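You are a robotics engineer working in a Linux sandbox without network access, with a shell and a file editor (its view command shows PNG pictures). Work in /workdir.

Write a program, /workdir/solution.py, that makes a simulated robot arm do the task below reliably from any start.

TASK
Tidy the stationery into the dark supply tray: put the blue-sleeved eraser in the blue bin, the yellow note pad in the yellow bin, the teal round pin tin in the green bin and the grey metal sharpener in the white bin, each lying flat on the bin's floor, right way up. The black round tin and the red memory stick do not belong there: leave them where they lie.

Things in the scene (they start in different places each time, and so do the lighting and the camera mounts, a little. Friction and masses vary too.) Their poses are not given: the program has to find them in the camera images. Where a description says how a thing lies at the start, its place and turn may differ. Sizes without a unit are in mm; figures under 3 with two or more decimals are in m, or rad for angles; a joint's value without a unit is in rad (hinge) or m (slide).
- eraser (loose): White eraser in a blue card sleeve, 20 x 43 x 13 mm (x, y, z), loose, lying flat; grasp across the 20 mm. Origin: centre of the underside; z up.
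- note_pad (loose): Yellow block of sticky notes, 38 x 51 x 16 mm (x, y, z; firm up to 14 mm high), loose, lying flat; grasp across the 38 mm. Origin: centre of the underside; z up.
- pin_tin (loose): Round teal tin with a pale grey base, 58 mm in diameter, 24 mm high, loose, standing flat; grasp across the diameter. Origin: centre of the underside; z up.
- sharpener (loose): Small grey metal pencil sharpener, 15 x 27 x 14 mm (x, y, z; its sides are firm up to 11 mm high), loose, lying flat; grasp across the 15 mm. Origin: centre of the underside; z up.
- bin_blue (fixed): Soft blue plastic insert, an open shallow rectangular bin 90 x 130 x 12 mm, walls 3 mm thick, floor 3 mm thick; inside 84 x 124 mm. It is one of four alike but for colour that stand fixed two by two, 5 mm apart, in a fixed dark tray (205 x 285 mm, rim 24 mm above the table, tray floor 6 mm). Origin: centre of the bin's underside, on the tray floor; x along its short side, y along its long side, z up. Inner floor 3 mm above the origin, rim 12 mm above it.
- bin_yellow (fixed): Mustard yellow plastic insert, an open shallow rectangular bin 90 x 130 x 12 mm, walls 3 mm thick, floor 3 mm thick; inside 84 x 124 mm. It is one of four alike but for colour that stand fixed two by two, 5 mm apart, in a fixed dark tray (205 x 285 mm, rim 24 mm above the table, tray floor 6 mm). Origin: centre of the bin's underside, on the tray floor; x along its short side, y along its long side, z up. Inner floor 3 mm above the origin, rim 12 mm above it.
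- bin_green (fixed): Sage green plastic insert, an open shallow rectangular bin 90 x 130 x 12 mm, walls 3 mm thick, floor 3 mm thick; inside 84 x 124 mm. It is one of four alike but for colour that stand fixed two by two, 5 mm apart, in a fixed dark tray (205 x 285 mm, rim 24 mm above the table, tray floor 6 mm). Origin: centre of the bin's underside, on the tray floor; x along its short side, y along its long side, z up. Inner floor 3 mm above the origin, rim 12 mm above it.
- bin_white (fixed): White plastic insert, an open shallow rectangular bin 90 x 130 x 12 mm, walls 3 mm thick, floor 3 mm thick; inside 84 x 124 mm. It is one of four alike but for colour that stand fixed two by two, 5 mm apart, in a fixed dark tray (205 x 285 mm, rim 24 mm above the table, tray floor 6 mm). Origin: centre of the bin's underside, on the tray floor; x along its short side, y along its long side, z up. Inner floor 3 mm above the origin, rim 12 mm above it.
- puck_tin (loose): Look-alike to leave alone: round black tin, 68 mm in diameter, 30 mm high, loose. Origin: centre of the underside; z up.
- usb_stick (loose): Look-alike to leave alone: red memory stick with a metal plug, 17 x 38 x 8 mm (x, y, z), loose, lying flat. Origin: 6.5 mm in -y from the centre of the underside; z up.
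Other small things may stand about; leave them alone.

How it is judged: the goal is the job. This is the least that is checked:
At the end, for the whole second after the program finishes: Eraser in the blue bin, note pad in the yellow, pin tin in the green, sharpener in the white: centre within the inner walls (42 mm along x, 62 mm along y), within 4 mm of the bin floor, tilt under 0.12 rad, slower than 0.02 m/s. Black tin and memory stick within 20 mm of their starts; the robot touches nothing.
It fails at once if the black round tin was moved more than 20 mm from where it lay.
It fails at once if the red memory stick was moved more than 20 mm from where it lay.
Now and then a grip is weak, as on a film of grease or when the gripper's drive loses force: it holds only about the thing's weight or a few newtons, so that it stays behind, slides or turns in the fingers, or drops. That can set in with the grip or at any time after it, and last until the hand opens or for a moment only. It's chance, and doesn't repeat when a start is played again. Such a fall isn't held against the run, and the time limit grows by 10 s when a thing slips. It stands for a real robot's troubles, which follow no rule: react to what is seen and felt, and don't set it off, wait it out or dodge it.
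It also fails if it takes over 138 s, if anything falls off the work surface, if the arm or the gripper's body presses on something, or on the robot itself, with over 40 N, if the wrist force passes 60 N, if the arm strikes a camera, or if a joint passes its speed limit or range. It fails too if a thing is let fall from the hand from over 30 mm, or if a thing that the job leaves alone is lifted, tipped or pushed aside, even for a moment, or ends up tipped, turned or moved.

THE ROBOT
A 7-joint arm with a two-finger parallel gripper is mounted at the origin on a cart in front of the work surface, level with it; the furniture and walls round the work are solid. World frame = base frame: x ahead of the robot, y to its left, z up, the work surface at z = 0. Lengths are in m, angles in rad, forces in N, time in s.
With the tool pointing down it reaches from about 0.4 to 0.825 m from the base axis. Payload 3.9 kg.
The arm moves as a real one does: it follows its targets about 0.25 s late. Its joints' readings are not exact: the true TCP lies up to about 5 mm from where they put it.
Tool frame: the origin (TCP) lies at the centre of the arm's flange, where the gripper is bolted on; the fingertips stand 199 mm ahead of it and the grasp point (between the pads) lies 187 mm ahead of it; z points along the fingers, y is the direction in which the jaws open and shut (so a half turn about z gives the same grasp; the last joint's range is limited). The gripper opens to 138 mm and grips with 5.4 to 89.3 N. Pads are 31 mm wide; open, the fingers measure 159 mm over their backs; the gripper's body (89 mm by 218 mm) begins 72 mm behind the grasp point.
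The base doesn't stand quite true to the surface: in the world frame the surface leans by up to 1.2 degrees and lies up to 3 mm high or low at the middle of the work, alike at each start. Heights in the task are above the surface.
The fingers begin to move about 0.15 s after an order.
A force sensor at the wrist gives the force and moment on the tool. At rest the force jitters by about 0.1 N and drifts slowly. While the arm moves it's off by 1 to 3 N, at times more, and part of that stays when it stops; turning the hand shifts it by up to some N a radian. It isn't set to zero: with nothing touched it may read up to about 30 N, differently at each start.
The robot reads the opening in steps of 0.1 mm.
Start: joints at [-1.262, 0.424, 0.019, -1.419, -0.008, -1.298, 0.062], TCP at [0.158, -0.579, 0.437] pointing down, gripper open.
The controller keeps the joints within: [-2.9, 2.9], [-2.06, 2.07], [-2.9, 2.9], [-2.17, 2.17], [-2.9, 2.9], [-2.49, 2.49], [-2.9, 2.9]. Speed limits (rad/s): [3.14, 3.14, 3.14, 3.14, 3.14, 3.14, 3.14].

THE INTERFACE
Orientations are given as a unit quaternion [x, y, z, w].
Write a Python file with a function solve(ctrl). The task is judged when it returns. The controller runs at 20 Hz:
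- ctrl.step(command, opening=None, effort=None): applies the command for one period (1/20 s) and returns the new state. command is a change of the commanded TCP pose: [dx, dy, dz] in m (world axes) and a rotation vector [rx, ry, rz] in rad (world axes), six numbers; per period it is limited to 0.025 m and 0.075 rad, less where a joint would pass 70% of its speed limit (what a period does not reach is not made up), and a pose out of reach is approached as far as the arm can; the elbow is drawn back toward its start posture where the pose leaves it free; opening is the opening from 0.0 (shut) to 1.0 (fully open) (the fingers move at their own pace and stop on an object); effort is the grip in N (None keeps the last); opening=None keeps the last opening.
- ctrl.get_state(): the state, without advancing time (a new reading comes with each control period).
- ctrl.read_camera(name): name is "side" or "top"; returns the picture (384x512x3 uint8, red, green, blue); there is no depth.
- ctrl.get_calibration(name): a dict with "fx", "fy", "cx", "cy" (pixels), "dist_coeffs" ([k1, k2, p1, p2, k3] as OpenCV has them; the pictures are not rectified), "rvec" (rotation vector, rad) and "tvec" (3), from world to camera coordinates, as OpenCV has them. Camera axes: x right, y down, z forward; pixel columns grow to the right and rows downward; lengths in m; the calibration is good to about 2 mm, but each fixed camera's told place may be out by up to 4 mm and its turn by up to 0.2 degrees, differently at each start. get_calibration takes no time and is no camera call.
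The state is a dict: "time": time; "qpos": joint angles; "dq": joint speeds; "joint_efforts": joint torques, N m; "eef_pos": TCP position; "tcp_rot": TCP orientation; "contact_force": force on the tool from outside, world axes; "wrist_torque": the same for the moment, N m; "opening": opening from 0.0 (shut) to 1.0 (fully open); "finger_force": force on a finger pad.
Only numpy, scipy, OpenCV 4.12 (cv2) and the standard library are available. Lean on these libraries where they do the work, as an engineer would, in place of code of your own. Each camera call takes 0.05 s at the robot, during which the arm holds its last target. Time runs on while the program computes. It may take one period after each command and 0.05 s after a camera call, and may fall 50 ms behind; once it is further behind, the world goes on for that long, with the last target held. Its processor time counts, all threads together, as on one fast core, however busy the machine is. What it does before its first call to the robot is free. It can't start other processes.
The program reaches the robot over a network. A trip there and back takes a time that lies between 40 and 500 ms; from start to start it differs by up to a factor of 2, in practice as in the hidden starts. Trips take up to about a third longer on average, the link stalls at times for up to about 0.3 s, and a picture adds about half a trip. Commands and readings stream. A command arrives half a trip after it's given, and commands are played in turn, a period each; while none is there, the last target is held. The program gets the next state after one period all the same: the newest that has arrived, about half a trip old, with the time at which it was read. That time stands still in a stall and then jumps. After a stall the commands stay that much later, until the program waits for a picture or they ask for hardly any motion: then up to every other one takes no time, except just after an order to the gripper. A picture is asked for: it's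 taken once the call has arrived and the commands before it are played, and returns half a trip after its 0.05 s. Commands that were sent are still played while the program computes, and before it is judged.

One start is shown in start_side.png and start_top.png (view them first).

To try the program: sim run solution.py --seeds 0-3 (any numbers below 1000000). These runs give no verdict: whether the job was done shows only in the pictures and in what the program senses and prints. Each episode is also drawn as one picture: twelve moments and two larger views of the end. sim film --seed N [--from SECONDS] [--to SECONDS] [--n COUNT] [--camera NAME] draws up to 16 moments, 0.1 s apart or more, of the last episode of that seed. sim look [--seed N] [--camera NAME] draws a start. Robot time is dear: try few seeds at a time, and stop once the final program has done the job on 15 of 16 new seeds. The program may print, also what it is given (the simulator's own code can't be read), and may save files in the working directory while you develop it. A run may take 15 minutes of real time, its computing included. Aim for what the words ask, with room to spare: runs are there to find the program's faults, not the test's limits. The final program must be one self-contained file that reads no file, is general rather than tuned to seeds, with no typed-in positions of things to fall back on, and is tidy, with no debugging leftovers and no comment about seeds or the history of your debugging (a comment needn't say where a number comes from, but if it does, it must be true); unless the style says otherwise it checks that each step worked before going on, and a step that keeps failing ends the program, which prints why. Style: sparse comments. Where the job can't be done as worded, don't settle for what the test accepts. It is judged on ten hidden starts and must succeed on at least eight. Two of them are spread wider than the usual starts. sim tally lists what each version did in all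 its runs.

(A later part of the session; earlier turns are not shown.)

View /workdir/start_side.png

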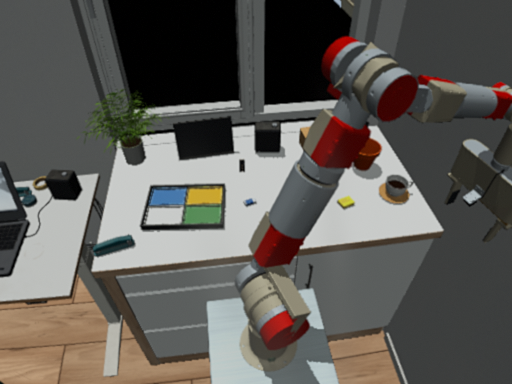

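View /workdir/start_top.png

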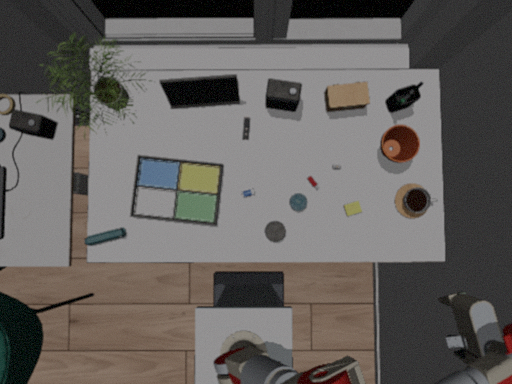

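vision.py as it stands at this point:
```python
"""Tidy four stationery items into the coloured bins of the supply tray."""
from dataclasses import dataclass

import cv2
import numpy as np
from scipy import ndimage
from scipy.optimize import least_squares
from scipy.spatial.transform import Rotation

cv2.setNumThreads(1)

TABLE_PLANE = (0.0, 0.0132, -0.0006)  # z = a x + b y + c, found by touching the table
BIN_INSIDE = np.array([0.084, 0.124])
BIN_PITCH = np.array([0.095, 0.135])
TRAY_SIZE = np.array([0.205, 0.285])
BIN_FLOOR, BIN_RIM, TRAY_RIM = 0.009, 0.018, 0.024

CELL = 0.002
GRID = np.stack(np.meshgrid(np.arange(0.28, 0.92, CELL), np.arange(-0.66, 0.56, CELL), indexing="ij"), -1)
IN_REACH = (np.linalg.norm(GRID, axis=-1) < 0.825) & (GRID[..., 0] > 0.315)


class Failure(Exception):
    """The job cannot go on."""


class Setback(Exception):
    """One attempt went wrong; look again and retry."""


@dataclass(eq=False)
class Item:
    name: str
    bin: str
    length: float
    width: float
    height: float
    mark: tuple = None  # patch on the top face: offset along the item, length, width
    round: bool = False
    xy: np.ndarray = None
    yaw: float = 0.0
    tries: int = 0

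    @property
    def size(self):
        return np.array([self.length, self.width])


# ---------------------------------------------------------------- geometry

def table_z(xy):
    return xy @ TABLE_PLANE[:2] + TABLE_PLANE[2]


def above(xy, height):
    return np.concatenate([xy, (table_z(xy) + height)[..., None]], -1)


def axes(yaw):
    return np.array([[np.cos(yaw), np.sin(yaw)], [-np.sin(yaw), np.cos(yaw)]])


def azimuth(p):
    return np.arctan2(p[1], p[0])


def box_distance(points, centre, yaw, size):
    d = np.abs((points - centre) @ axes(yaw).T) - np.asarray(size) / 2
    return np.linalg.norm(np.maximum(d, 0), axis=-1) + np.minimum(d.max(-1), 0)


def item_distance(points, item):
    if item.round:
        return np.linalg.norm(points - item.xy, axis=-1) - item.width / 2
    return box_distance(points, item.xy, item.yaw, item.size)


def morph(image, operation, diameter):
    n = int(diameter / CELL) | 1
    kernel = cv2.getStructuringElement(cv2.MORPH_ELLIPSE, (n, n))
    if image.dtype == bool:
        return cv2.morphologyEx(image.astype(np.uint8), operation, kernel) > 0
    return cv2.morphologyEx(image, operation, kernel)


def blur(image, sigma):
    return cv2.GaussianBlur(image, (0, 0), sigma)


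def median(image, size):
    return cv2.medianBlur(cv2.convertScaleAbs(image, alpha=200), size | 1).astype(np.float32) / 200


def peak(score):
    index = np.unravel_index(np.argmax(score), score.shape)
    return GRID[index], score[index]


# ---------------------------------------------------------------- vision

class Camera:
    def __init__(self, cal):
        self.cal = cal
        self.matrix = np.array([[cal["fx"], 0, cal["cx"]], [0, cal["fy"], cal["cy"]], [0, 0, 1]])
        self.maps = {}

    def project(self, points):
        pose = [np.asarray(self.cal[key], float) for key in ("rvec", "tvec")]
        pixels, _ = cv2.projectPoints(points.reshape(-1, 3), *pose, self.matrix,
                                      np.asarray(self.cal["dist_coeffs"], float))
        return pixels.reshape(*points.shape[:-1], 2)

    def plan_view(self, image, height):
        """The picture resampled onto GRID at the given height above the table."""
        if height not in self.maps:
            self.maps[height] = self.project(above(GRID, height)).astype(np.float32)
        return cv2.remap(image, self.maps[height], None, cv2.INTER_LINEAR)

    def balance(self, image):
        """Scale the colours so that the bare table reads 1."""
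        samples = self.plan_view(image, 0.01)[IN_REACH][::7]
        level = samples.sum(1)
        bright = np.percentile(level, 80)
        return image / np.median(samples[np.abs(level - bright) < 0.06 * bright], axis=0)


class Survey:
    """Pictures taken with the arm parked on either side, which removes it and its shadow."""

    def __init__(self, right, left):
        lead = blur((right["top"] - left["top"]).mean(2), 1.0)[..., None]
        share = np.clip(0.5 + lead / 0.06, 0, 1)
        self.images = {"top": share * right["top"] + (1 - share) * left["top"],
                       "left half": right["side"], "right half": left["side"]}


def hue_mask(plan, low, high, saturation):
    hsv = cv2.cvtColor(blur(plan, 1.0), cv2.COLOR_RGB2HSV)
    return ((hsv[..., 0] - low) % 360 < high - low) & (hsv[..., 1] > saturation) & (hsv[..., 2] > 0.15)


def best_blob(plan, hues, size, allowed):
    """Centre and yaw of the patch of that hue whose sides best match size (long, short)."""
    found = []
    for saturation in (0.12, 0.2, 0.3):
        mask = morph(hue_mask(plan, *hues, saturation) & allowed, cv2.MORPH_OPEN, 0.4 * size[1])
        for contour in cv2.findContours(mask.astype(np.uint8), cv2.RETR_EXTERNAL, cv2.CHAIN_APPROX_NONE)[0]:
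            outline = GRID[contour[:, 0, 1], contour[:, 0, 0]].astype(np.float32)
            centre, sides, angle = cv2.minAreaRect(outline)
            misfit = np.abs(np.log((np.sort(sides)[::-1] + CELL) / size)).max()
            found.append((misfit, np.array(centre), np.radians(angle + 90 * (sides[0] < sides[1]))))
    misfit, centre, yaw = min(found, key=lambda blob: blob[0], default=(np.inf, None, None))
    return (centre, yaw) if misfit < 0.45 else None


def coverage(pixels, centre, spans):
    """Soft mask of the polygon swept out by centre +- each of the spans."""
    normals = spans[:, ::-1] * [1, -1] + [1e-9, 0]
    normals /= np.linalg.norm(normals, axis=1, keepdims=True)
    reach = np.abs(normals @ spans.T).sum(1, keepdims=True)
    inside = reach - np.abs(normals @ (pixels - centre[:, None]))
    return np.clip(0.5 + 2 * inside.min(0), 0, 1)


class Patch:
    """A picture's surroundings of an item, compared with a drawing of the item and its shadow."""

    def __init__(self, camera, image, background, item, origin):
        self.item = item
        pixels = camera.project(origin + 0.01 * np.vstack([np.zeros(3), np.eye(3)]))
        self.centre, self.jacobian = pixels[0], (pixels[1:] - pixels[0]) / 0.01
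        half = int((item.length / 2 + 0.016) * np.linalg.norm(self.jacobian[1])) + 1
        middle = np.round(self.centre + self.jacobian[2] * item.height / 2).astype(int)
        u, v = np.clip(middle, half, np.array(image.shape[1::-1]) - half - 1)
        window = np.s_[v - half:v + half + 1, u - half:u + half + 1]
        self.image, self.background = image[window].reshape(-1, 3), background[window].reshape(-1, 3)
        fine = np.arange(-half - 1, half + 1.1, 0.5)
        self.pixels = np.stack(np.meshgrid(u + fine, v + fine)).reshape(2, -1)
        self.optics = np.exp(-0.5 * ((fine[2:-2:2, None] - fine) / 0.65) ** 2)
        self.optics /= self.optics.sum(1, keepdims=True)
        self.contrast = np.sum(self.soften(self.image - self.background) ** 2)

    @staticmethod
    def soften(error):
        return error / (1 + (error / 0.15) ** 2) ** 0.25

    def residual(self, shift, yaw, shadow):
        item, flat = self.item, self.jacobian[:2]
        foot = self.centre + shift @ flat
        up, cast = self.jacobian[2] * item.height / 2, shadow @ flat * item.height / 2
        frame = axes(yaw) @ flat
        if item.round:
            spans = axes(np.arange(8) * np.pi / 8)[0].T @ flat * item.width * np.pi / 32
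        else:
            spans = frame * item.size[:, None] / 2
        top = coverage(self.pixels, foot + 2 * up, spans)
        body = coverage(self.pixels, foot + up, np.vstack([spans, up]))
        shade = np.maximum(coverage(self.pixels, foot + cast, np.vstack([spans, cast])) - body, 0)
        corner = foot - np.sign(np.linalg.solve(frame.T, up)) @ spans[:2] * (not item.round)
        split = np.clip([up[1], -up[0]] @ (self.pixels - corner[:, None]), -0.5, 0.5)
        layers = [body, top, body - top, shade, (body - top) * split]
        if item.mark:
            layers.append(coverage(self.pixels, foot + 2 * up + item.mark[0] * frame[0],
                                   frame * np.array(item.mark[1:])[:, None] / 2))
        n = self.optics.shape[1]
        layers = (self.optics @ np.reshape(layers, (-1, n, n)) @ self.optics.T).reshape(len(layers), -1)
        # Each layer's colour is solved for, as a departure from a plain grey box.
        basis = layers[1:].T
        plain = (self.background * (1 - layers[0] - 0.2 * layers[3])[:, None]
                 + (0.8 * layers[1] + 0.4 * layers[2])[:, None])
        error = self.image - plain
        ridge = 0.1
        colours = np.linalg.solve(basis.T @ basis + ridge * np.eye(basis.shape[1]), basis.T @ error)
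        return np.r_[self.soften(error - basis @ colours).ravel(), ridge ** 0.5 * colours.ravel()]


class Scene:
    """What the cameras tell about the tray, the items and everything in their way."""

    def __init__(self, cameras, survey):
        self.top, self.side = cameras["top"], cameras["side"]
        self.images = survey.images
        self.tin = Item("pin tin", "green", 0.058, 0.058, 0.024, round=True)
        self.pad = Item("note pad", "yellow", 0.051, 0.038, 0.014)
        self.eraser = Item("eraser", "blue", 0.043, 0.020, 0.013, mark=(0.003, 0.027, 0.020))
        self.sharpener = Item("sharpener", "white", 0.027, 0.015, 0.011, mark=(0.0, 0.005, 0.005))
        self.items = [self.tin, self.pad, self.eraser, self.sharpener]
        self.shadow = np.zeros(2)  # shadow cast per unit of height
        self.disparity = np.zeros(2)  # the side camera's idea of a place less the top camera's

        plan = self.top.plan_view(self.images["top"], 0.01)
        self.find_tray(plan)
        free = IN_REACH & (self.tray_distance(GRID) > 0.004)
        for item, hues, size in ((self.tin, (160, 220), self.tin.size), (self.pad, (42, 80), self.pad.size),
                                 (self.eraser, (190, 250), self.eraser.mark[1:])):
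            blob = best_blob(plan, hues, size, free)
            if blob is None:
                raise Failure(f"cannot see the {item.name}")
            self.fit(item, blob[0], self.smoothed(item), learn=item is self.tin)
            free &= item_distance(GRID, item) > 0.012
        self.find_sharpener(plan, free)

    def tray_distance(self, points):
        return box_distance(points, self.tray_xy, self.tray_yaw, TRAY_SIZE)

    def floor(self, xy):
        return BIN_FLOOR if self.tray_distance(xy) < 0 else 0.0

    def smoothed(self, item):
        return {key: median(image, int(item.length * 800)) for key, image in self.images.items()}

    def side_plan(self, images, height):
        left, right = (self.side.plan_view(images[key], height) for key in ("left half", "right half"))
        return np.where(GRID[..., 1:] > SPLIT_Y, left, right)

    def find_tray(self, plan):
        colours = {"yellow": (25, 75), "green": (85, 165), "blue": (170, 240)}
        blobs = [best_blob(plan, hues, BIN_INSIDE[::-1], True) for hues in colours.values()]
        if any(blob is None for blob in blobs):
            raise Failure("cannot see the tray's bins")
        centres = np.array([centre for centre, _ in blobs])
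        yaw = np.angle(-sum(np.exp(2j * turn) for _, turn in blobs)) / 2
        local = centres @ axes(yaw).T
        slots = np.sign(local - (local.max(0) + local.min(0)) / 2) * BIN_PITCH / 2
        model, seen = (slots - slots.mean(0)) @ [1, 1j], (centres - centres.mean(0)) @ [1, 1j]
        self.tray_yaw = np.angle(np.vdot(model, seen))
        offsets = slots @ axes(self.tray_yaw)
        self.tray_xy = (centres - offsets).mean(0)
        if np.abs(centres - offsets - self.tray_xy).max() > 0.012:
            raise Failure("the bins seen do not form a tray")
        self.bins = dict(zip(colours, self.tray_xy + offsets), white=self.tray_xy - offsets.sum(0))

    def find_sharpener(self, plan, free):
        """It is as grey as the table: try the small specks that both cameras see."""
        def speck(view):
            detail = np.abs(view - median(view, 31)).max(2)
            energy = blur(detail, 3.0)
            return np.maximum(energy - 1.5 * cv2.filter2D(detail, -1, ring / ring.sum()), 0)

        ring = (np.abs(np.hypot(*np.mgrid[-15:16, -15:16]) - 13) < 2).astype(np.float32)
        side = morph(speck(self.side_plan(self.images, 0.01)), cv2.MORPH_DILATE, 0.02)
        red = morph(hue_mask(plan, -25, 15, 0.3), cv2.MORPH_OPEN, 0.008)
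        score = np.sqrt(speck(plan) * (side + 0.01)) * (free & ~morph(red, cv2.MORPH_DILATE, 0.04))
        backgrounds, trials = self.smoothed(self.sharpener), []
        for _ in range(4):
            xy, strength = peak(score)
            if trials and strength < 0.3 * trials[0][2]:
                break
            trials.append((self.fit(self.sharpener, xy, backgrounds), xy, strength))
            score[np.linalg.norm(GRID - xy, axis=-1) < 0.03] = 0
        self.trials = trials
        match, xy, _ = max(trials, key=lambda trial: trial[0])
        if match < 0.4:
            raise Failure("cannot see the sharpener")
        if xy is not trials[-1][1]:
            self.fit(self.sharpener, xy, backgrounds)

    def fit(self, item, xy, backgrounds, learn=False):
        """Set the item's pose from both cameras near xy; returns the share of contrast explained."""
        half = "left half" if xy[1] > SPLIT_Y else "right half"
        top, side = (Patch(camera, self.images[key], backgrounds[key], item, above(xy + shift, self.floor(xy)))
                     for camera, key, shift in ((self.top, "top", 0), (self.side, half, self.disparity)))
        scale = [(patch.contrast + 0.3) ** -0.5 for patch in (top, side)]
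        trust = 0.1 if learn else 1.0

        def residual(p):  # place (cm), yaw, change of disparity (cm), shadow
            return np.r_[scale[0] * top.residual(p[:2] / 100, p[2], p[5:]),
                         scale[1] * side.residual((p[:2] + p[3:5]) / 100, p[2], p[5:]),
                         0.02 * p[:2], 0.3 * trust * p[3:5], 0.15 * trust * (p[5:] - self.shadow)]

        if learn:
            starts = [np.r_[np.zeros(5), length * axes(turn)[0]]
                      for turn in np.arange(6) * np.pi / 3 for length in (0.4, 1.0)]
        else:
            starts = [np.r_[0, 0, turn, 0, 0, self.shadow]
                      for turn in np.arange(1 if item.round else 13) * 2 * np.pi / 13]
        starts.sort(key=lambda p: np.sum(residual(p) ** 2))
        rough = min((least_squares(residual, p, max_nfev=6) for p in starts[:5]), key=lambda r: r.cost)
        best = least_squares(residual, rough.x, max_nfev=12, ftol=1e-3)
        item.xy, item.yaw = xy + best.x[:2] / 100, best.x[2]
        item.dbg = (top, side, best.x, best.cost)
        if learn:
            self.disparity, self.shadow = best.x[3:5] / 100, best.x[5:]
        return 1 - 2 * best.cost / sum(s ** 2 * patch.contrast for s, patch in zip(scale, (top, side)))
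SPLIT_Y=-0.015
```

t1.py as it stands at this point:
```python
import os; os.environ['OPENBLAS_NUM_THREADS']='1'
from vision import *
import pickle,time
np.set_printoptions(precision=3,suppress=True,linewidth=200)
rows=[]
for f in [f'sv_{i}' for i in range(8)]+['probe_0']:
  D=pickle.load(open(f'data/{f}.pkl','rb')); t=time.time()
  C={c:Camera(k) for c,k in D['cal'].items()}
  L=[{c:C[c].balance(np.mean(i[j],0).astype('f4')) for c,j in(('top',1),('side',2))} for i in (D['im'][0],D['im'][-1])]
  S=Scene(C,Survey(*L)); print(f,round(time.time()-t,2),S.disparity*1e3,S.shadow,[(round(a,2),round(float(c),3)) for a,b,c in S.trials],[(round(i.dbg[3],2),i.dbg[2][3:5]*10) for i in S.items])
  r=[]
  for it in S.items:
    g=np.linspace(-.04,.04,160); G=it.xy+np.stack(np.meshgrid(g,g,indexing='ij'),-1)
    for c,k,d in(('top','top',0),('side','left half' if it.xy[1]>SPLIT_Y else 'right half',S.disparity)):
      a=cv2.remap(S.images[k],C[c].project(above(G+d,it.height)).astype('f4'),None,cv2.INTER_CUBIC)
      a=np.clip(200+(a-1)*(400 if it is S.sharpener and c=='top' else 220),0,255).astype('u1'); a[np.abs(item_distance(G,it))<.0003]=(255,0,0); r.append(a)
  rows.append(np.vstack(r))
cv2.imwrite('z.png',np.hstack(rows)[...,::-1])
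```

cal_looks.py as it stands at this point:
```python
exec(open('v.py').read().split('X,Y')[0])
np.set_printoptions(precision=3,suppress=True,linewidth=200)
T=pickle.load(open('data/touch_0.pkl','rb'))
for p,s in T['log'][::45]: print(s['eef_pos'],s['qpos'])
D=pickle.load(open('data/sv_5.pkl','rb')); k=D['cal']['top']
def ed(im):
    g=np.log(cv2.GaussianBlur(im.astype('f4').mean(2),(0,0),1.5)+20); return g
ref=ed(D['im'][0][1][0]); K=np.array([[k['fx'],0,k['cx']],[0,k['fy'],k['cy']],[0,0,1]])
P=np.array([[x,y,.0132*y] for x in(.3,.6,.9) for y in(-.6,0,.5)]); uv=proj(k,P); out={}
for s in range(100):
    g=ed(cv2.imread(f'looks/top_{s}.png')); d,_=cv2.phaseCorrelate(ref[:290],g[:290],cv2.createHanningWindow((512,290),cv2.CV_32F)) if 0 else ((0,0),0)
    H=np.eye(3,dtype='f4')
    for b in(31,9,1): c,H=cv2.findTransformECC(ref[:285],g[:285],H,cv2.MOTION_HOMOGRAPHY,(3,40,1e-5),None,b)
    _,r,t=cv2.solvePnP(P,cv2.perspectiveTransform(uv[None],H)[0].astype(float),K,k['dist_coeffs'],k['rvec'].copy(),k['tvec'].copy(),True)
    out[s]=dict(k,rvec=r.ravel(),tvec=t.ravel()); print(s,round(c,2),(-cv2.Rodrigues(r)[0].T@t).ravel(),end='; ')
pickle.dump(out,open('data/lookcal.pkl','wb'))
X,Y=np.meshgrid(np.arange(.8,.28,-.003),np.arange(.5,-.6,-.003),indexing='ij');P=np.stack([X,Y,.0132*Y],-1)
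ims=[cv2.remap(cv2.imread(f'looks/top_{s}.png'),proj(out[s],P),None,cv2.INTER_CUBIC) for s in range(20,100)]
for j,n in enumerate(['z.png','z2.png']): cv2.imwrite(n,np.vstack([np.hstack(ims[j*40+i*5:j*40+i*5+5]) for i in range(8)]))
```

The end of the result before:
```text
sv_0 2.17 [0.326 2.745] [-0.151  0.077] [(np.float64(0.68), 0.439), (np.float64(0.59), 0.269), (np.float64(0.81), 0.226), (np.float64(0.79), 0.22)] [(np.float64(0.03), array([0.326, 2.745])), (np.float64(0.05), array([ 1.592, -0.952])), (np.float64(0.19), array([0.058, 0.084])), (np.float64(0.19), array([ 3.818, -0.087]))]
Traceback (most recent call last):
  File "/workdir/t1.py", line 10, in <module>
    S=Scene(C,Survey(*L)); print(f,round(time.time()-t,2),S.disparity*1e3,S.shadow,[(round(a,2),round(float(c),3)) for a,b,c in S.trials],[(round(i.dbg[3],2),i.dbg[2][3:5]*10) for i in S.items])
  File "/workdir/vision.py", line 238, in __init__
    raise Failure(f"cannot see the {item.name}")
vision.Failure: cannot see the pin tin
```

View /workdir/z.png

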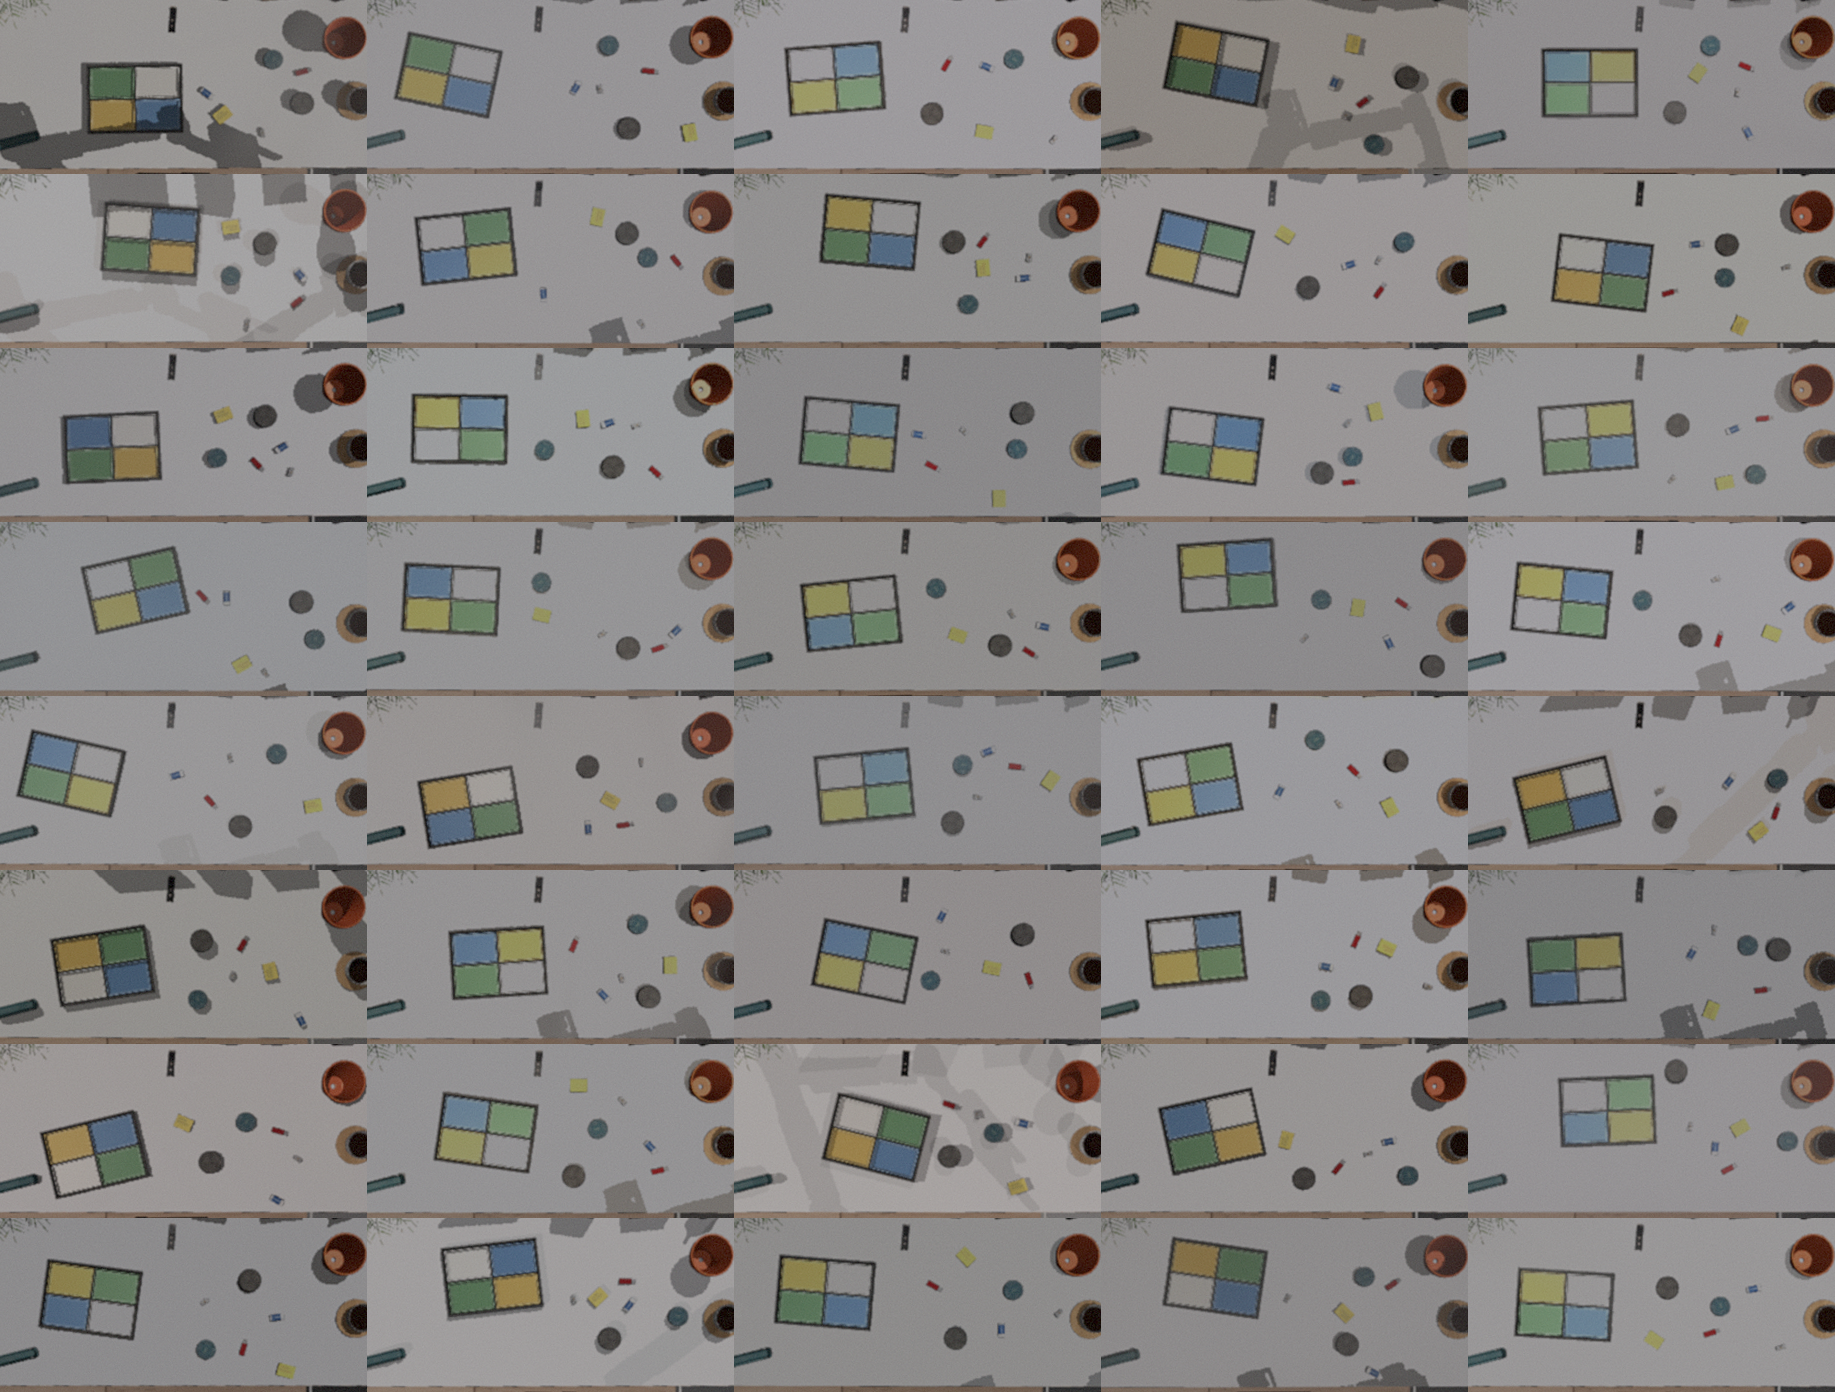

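```bash
cd /workdir; python3 - <<'E'
s=open('vision.py').read()
s=s.replace("(self.tin, (160, 220)","(self.tin, (125, 225)")
a=s.index("        def speck(view):"); b=s.index("        backgrounds, trials =")
s=s[:a]+"""        side = morph(specks(self.side_plan(self.images, 0.01)), cv2.MORPH_DILATE, 0.02)
        score = specks(plan) * (side + 0.1) * (free & ~morph(solid_things(plan), cv2.MORPH_DILATE, 0.036))
"""+s[b:]
s=s.replace("def coverage(",'''def specks(plan):
    """How much each place stands out from a quiet ring around it, from 0 to 1."""
    ring = (np.abs(np.hypot(*np.mgrid[-15:16, -15:16]) - 13) < 2).astype(np.float32)
    detail = np.clip(np.abs(plan - median(plan, 25)).max(2) - 0.02, 0, 0.25)
    inner, outer = blur(detail, 3.0), cv2.filter2D(detail, -1, ring / ring.sum())
    return np.maximum(inner - outer, 0) / (inner + 2 * outer + 0.02)


def solid_things(plan):
    """Places too colourful or too dark to be bare table, shadow or the sharpener."""
    return morph(hue_mask(plan, 0, 360, 0.25) | (plan.mean(2) < 0.33), cv2.MORPH_OPEN, 0.009)


def coverage(''')
open('vision.py','w').write(s)
E
cat > t2.py <<'E'
import os; os.environ['OPENBLAS_NUM_THREADS']='1'
from vision import *
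import pickle
np.set_printoptions(precision=2,suppress=True,linewidth=200)
cal=pickle.load(open('data/lookcal.pkl','rb')); st={}; crops=[]
for s in range(100):
    C=Camera(cal[s]); plan=C.plan_view(C.balance(cv2.imread(f'looks/top_{s}.png')[...,::-1].astype('f4')),.01)
    S=Scene.__new__(Scene)
    try: S.find_tray(plan)
    except Failure as e: print(s,e); continue
    hsv=cv2.cvtColor(blur(plan,2),cv2.COLOR_RGB2HSV); at=lambda xy:tuple(np.round((xy-GRID[0,0])/CELL).astype(int))
    for k,v in S.bins.items(): st.setdefault(k,[]).append(np.r_[hsv[at(v)],np.hypot(*v)])
    free = IN_REACH & (S.tray_distance(GRID) > 0.004)
    for n,h,sz in(('tin',(125,225),(.058,.058)),('pad',(42,80),(.051,.038)),('er',(190,250),(.027,.02))):
        b=best_blob(plan,h,sz,free)
        if b is None: print(s,n); continue
        st.setdefault(n,[]).append(np.r_[hsv[at(b[0])],np.hypot(*b[0]),b[0]]); free&=box_distance(GRID,*b,sz)>.016
    sc=specks(plan)*(free&~morph(solid_things(plan),cv2.MORPH_DILATE,.036))
    xy,v=peak(sc); sc[np.linalg.norm(GRID-xy,axis=-1)<.03]=0; xy2,v2=peak(sc)
    if v2>.6*v: print(s,xy,v,xy2,v2)
    i,j=at(xy); c=cv2.resize(cv2.convertScaleAbs(np.pad(plan,((25,25),(25,25),(0,0)))[i:i+50,j:j+50],alpha=200),(100,100)); cv2.putText(c,str(s),(0,10),0,.4,(255,0,0)); crops.append(c)
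for k,v in st.items(): print(k,np.min(v,0),np.median(v,0),np.max(v,0))
crops+=[crops[0]*0]*(100-len(crops))
cv2.imwrite('c.png',np.vstack([np.hstack(crops[i*10:i*10+10]) for i in range(10)])[...,::-1])
E
python3 t2.py; sed -i "s/'z.png'/'fit.png'/; s/round(a,2)/round(float(a),2)/; s/round(i.dbg\[3\],2)/round(float(i.dbg[3]),2)/" t1.py; python3 t1.py
```

View /workdir/c.png

View /workdir/fit.png

```text
0 [ 0.6  -0.25] 0.90551203 [0.58 0.52] 0.7448482
1 [ 0.5  -0.46] 0.9111153 [0.59 0.52] 0.6710463
2 [ 0.45 -0.14] 0.912551 [ 0.79 -0.22] 0.76888984
3 [ 0.65 -0.24] 0.88390136 [0.54 0.52] 0.73048824
4 [ 0.55 -0.03] 0.8082767 [0.54 0.52] 0.6715969
5 the bins seen do not form a tray
6 [ 0.44 -0.26] 0.8081278 [0.4  0.39] 0.7475361
7 [ 0.55 -0.04] 0.83428246 [ 0.76 -0.02] 0.6184233
8 [ 0.44 -0.23] 0.88101506 [0.4  0.39] 0.79640436
9 [ 0.67 -0.11] 0.8765088 [ 0.77 -0.18] 0.6837696
10 [ 0.51 -0.16] 0.8791613 [0.4  0.39] 0.8157284
11 [ 0.56 -0.42] 0.91920024 [ 0.73 -0.24] 0.8599445
12 [ 0.36 -0.39] 0.85915375 [0.54 0.52] 0.715139
13 [ 0.39 -0.36] 0.8990761 [0.39 0.39] 0.79630494
14 [ 0.61 -0.26] 0.9043778 [ 0.41 -0.46] 0.7808468
15 [0.4  0.39] 0.81402594 [ 0.5  -0.34] 0.79748666
16 [ 0.65 -0.15] 0.87621725 [0.54 0.52] 0.6831197
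17 the bins seen do not form a tray
18 [ 0.62 -0.2 ] 0.90560097 [0.53 0.52] 0.77605987
19 [ 0.58 -0.33] 0.9017204 [0.4  0.39] 0.81090987
20 [ 0.38 -0.12] 0.78800017 [ 0.32 -0.14] 0.7296716
21 [ 0.53 -0.19] 0.9024935 [ 0.81 -0.05] 0.84101325
22 [ 0.38 -0.45] 0.8821043 [0.54 0.52] 0.7569303
23 [0.39 0.35] 0.8555779 [ 0.66 -0.03] 0.7558606
24 [ 0.52 -0.3 ] 0.8713624 [ 0.77 -0.02] 0.62178403
25 [ 0.72 -0.41] 0.84442574 [ 0.71 -0.3 ] 0.8330389
26 [ 0.35 -0.32] 0.87537533 [ 0.37 -0.26] 0.851327
27 [ 0.55 -0.38] 0.90867734 [ 0.8  -0.05] 0.7898941
28 [ 0.54 -0.33] 0.88832957 [ 0.79 -0.06] 0.80755657
29 [ 0.52 -0.45] 0.90313905 [0.54 0.52] 0.69425845
30 [ 0.43 -0.36] 0.9157049 [ 0.79 -0.24] 0.7937179
31 [ 0.57 -0.3 ] 0.8528988 [ 0.79 -0.06] 0.816579
32 [ 0.55 -0.18] 0.8308236 [ 0.72 -0.01] 0.61804897
33 [ 0.57 -0.23] 0.8783254 [ 0.4  -0.18] 0.62862563
34 tin
34 [ 0.41 -0.11] 0.8725656 [0.4  0.39] 0.79885834
35 tin
35 [ 0.35 -0.29] 0.89744014 [0.4  0.39] 0.851009
36 [ 0.46 -0.2 ] 0.8641397 [0.4  0.39] 0.7793704
37 [ 0.52 -0.33] 0.894825 [ 0.72 -0.01] 0.60991526
38 [ 0.45 -0.11] 0.8577027 [0.4  0.39] 0.74248695
39 [ 0.63 -0.24] 0.8585591 [ 0.38 -0.27] 0.78678375
40 [ 0.61 -0.19] 0.8925953 [0.4  0.39] 0.8165276
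41 tin
41 [ 0.6  -0.32] 0.8953979 [0.54 0.52] 0.7158607
42 [ 0.5  -0.23] 0.87306845 [0.53 0.52] 0.7659599
43 [ 0.48 -0.21] 0.8840305 [0.54 0.52] 0.7587777
44 [ 0.52 -0.07] 0.8805265 [0.76 0.27] 0.8653488
45 [ 0.48 -0.2 ] 0.91753036 [ 0.75 -0.07] 0.8637861
46 [ 0.48 -0.26] 0.89109266 [ 0.35 -0.01] 0.8018113
47 [ 0.56 -0.13] 0.8790759 [0.54 0.52] 0.75580037
48 [ 0.45 -0.47] 0.91292506 [ 0.76 -0.17] 0.8548347
49 [ 0.62 -0.23] 0.88352954 [ 0.4  -0.53] 0.8134041
50 [ 0.46 -0.39] 0.90684205 [0.58 0.52] 0.7411
51 [ 0.63 -0.26] 0.880988 [ 0.39 -0.3 ] 0.79187334
52 [ 0.59 -0.23] 0.90577406 [0.4  0.35] 0.83767533
53 [ 0.47 -0.3 ] 0.8907725 [ 0.62 -0.44] 0.66550565
54 [ 0.55 -0.16] 0.84948313 [0.4  0.39] 0.7918785
55 [ 0.55 -0.11] 0.874952 [ 0.61 -0.46] 0.63131535
56 [ 0.55 -0.12] 0.9066529 [0.78 0.27] 0.8515131
57 [ 0.51 -0.46] 0.89167714 [ 0.34 -0.61] 0.8058943
58 [ 0.56 -0.06] 0.897959 [0.53 0.52] 0.78487134
59 [ 0.41 -0.43] 0.87334085 [0.54 0.52] 0.71026886
60 [ 0.62 -0.33] 0.9031622 [0.54 0.52] 0.7699705
61 [ 0.56 -0.42] 0.8634433 [0.54 0.52] 0.75531733
62 [ 0.53 -0.15] 0.8477387 [ 0.4  -0.64] 0.74404263
63 [ 0.57 -0.01] 0.8932988 [ 0.8  -0.05] 0.8554291
64 [ 0.4 -0.2] 0.7563548 [0.59 0.52] 0.6459046
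65 [ 0.38 -0.29] 0.91640484 [ 0.81 -0.03] 0.6871078
66 [ 0.51 -0.15] 0.86713874 [ 0.35 -0.32] 0.83845305
67 [ 0.46 -0.14] 0.9100779 [ 0.78 -0.22] 0.81841636
68 [0.75 0.23] 0.8690881 [ 0.73 -0.18] 0.8509886
69 [ 0.51 -0.45] 0.906811 [ 0.37 -0.52] 0.797518
70 the bins seen do not form a tray
71 tin
71 [ 0.48 -0.35] 0.8754356 [0.4  0.39] 0.8099664
72 [ 0.66 -0.05] 0.89823925 [0.35 0.03] 0.7952734
73 [ 0.48 -0.29] 0.90618765 [ 0.77 -0.19] 0.8258284
74 [ 0.41 -0.14] 0.9127338 [ 0.4  -0.24] 0.78193253
75 [ 0.45 -0.08] 0.8743466 [ 0.61 -0.46] 0.68382555
76 [0.64 0.23] 0.85123557 [ 0.71 -0.4 ] 0.83664894
77 [ 0.53 -0.18] 0.9138348 [0.4  0.27] 0.8172213
78 [ 0.54 -0.21] 0.862184 [0.59 0.52] 0.69409186
79 [ 0.63 -0.12] 0.88931614 [ 0.36 -0.55] 0.81983787
80 [ 0.63 -0.3 ] 0.89356446 [ 0.72 -0.01] 0.62994736
81 [ 0.41 -0.32] 0.8959864 [0.53 0.52] 0.7962479
82 [ 0.54 -0.13] 0.79740083 [0.54 0.52] 0.73170716
83 [ 0.46 -0.36] 0.85272807 [0.54 0.52] 0.7818412
84 [ 0.52 -0.03] 0.89355314 [ 0.81 -0.05] 0.8211228
85 [ 0.36 -0.24] 0.9072817 [0.58 0.52] 0.6951363
86 [ 0.55 -0.25] 0.8954197 [0.4  0.39] 0.80615973
87 [ 0.59 -0.36] 0.8958475 [0.71 0.27] 0.87752175
88 the bins seen do not form a tray
89 [ 0.55 -0.31] 0.89145756 [ 0.37 -0.01] 0.80938107
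90 [ 0.54 -0.32] 0.8323069 [0.82 0.02] 0.7953608
91 [ 0.47 -0.18] 0.86485094 [ 0.34 -0.61] 0.7605528
92 [ 0.51 -0.25] 0.90381026 [ 0.79 -0.21] 0.8257379
93 [ 0.52 -0.35] 0.85583925 [0.53 0.52] 0.82088596
94 [ 0.53 -0.39] 0.9028531 [ 0.64 -0.22] 0.7988813
95 [ 0.69 -0.11] 0.8221102 [0.54 0.52] 0.75016195
96 [ 0.55 -0.38] 0.9056304 [ 0.77 -0.19] 0.84685785
97 [ 0.63 -0.15] 0.8686323 [ 0.73 -0.21] 0.84917474
98 [ 0.44 -0.16] 0.81067795 [0.53 0.52] 0.7867346
99 [ 0.54 -0.23] 0.89873415 [0.4  0.39] 0.75350374
yellow [40.6   0.28  0.88  0.43] [49.94  0.41  0.99  0.58] [60.88  0.53  1.04  0.72]
green [94.65  0.15  0.65  0.42] [117.95   0.22   0.81   0.58] [140.68   0.28   1.     0.71]
blue [180.43   0.17   0.49   0.45] [210.58   0.33   0.9    0.58] [213.08   0.42   1.     0.72]
white [9.21 0.   0.93 0.42] [83.21  0.    1.    0.59] [355.91   0.04   1.07   0.71]
tin [158.91   0.13   0.46   0.42   0.35  -0.45] [187.27   0.2    0.6    0.59   0.52  -0.24] [197.57   0.31   0.78   0.72   0.71  -0.02]
pad [47.48  0.29  0.83  0.44  0.34 -0.46] [52.99  0.39  0.98  0.59  0.52 -0.24] [60.39  0.45  1.    0.72  0.68 -0.02]
er [212.11   0.16   0.5    0.43   0.33  -0.46] [215.65   0.35   0.75   0.59   0.51  -0.26] [218.82   0.46   0.92   0.72   0.7   -0.01]
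sv_0 1.94 [0.326 2.745] [-0.151  0.077] [(0.75, 0.824), (0.71, 0.554), (0.8, 0.536), (0.81, 0.516)] [(0.03, array([0.326, 2.745])), (0.05, array([ 1.592, -0.952])), (0.19, array([0.058, 0.084])), (0.18, array([ 4.237, -0.323]))]
sv_1 2.17 [ 0.964 -5.286] [-0.082  0.063] [(0.88, 0.879), (0.81, 0.517), (0.63, 0.34), (0.4, 0.319)] [(0.03, array([ 0.964, -5.286])), (0.02, array([ 0.083, -0.96 ])), (0.41, array([0.296, 1.056])), (0.11, array([0.349, 0.748]))]
sv_2 2.15 [10.758  3.321] [-0.64  -0.576] [(0.72, 0.859), (0.89, 0.855), (0.7, 0.71), (0.4, 0.683)] [(0.03, array([10.758,  3.321])), (0.05, array([0.823, 0.132])), (0.12, array([ 0.681, -0.245])), (0.1, array([ 1.5  , -0.169]))]
sv_3 2.2 [-2.268 -3.132] [1.714 1.102] [(0.89, 0.924), (0.85, 0.417), (0.56, 0.401), (0.44, 0.372)] [(0.2, array([-2.268, -3.132])), (0.07, array([1.42 , 1.444])), (0.09, array([2.091, 0.563])), (0.11, array([ 4.105, -0.375]))]
sv_4 2.22 [-5.922  1.296] [-0.018  0.24 ] [(0.82, 0.723), (0.69, 0.543), (0.5, 0.45), (0.41, 0.39)] [(0.06, array([-5.922,  1.296])), (0.04, array([ 1.417, -1.675])), (0.29, array([-0.654, -1.148])), (0.16, array([ 0.408, -1.261]))]
sv_5 2.24 [2.314 1.675] [-0.205  0.048] [(0.88, 0.866), (0.69, 0.517), (0.43, 0.449), (0.44, 0.426)] [(0.02, array([2.314, 1.675])), (0.03, array([ 1.341, -0.218])), (0.08, array([ 0.444, -0.178])), (0.11, array([-0.043, -0.55 ]))]
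sv_6 2.07 [4.521 4.107] [0.363 0.879] [(0.93, 0.933), (0.4, 0.485), (0.61, 0.412), (0.61, 0.398)] [(0.1, array([4.521, 4.107])), (0.06, array([ 0.463, -0.627])), (0.15, array([ 0.064, -0.209])), (0.07, array([ 0.569, -0.921]))]
sv_7 2.08 [-3.623  2.282] [-0.365 -1.182] [(0.77, 0.895), (0.79, 0.805), (0.41, 0.458), (0.57, 0.379)] [(0.1, array([-3.623,  2.282])), (0.08, array([-2.238,  1.457])), (0.06, array([-1.437,  1.594])), (0.2, array([-4.437, -0.244]))]
probe_0 2.19 [ 0.269 -0.096] [-0.065  0.077] [(0.9, 0.832), (0.77, 0.447), (0.8, 0.434), (0.58, 0.375)] [(0.08, array([ 0.269, -0.096])), (0.03, array([ 0.332, -0.213])), (0.09, array([-1.765,  1.322])), (0.09, array([ 0.561, -0.697]))]
```

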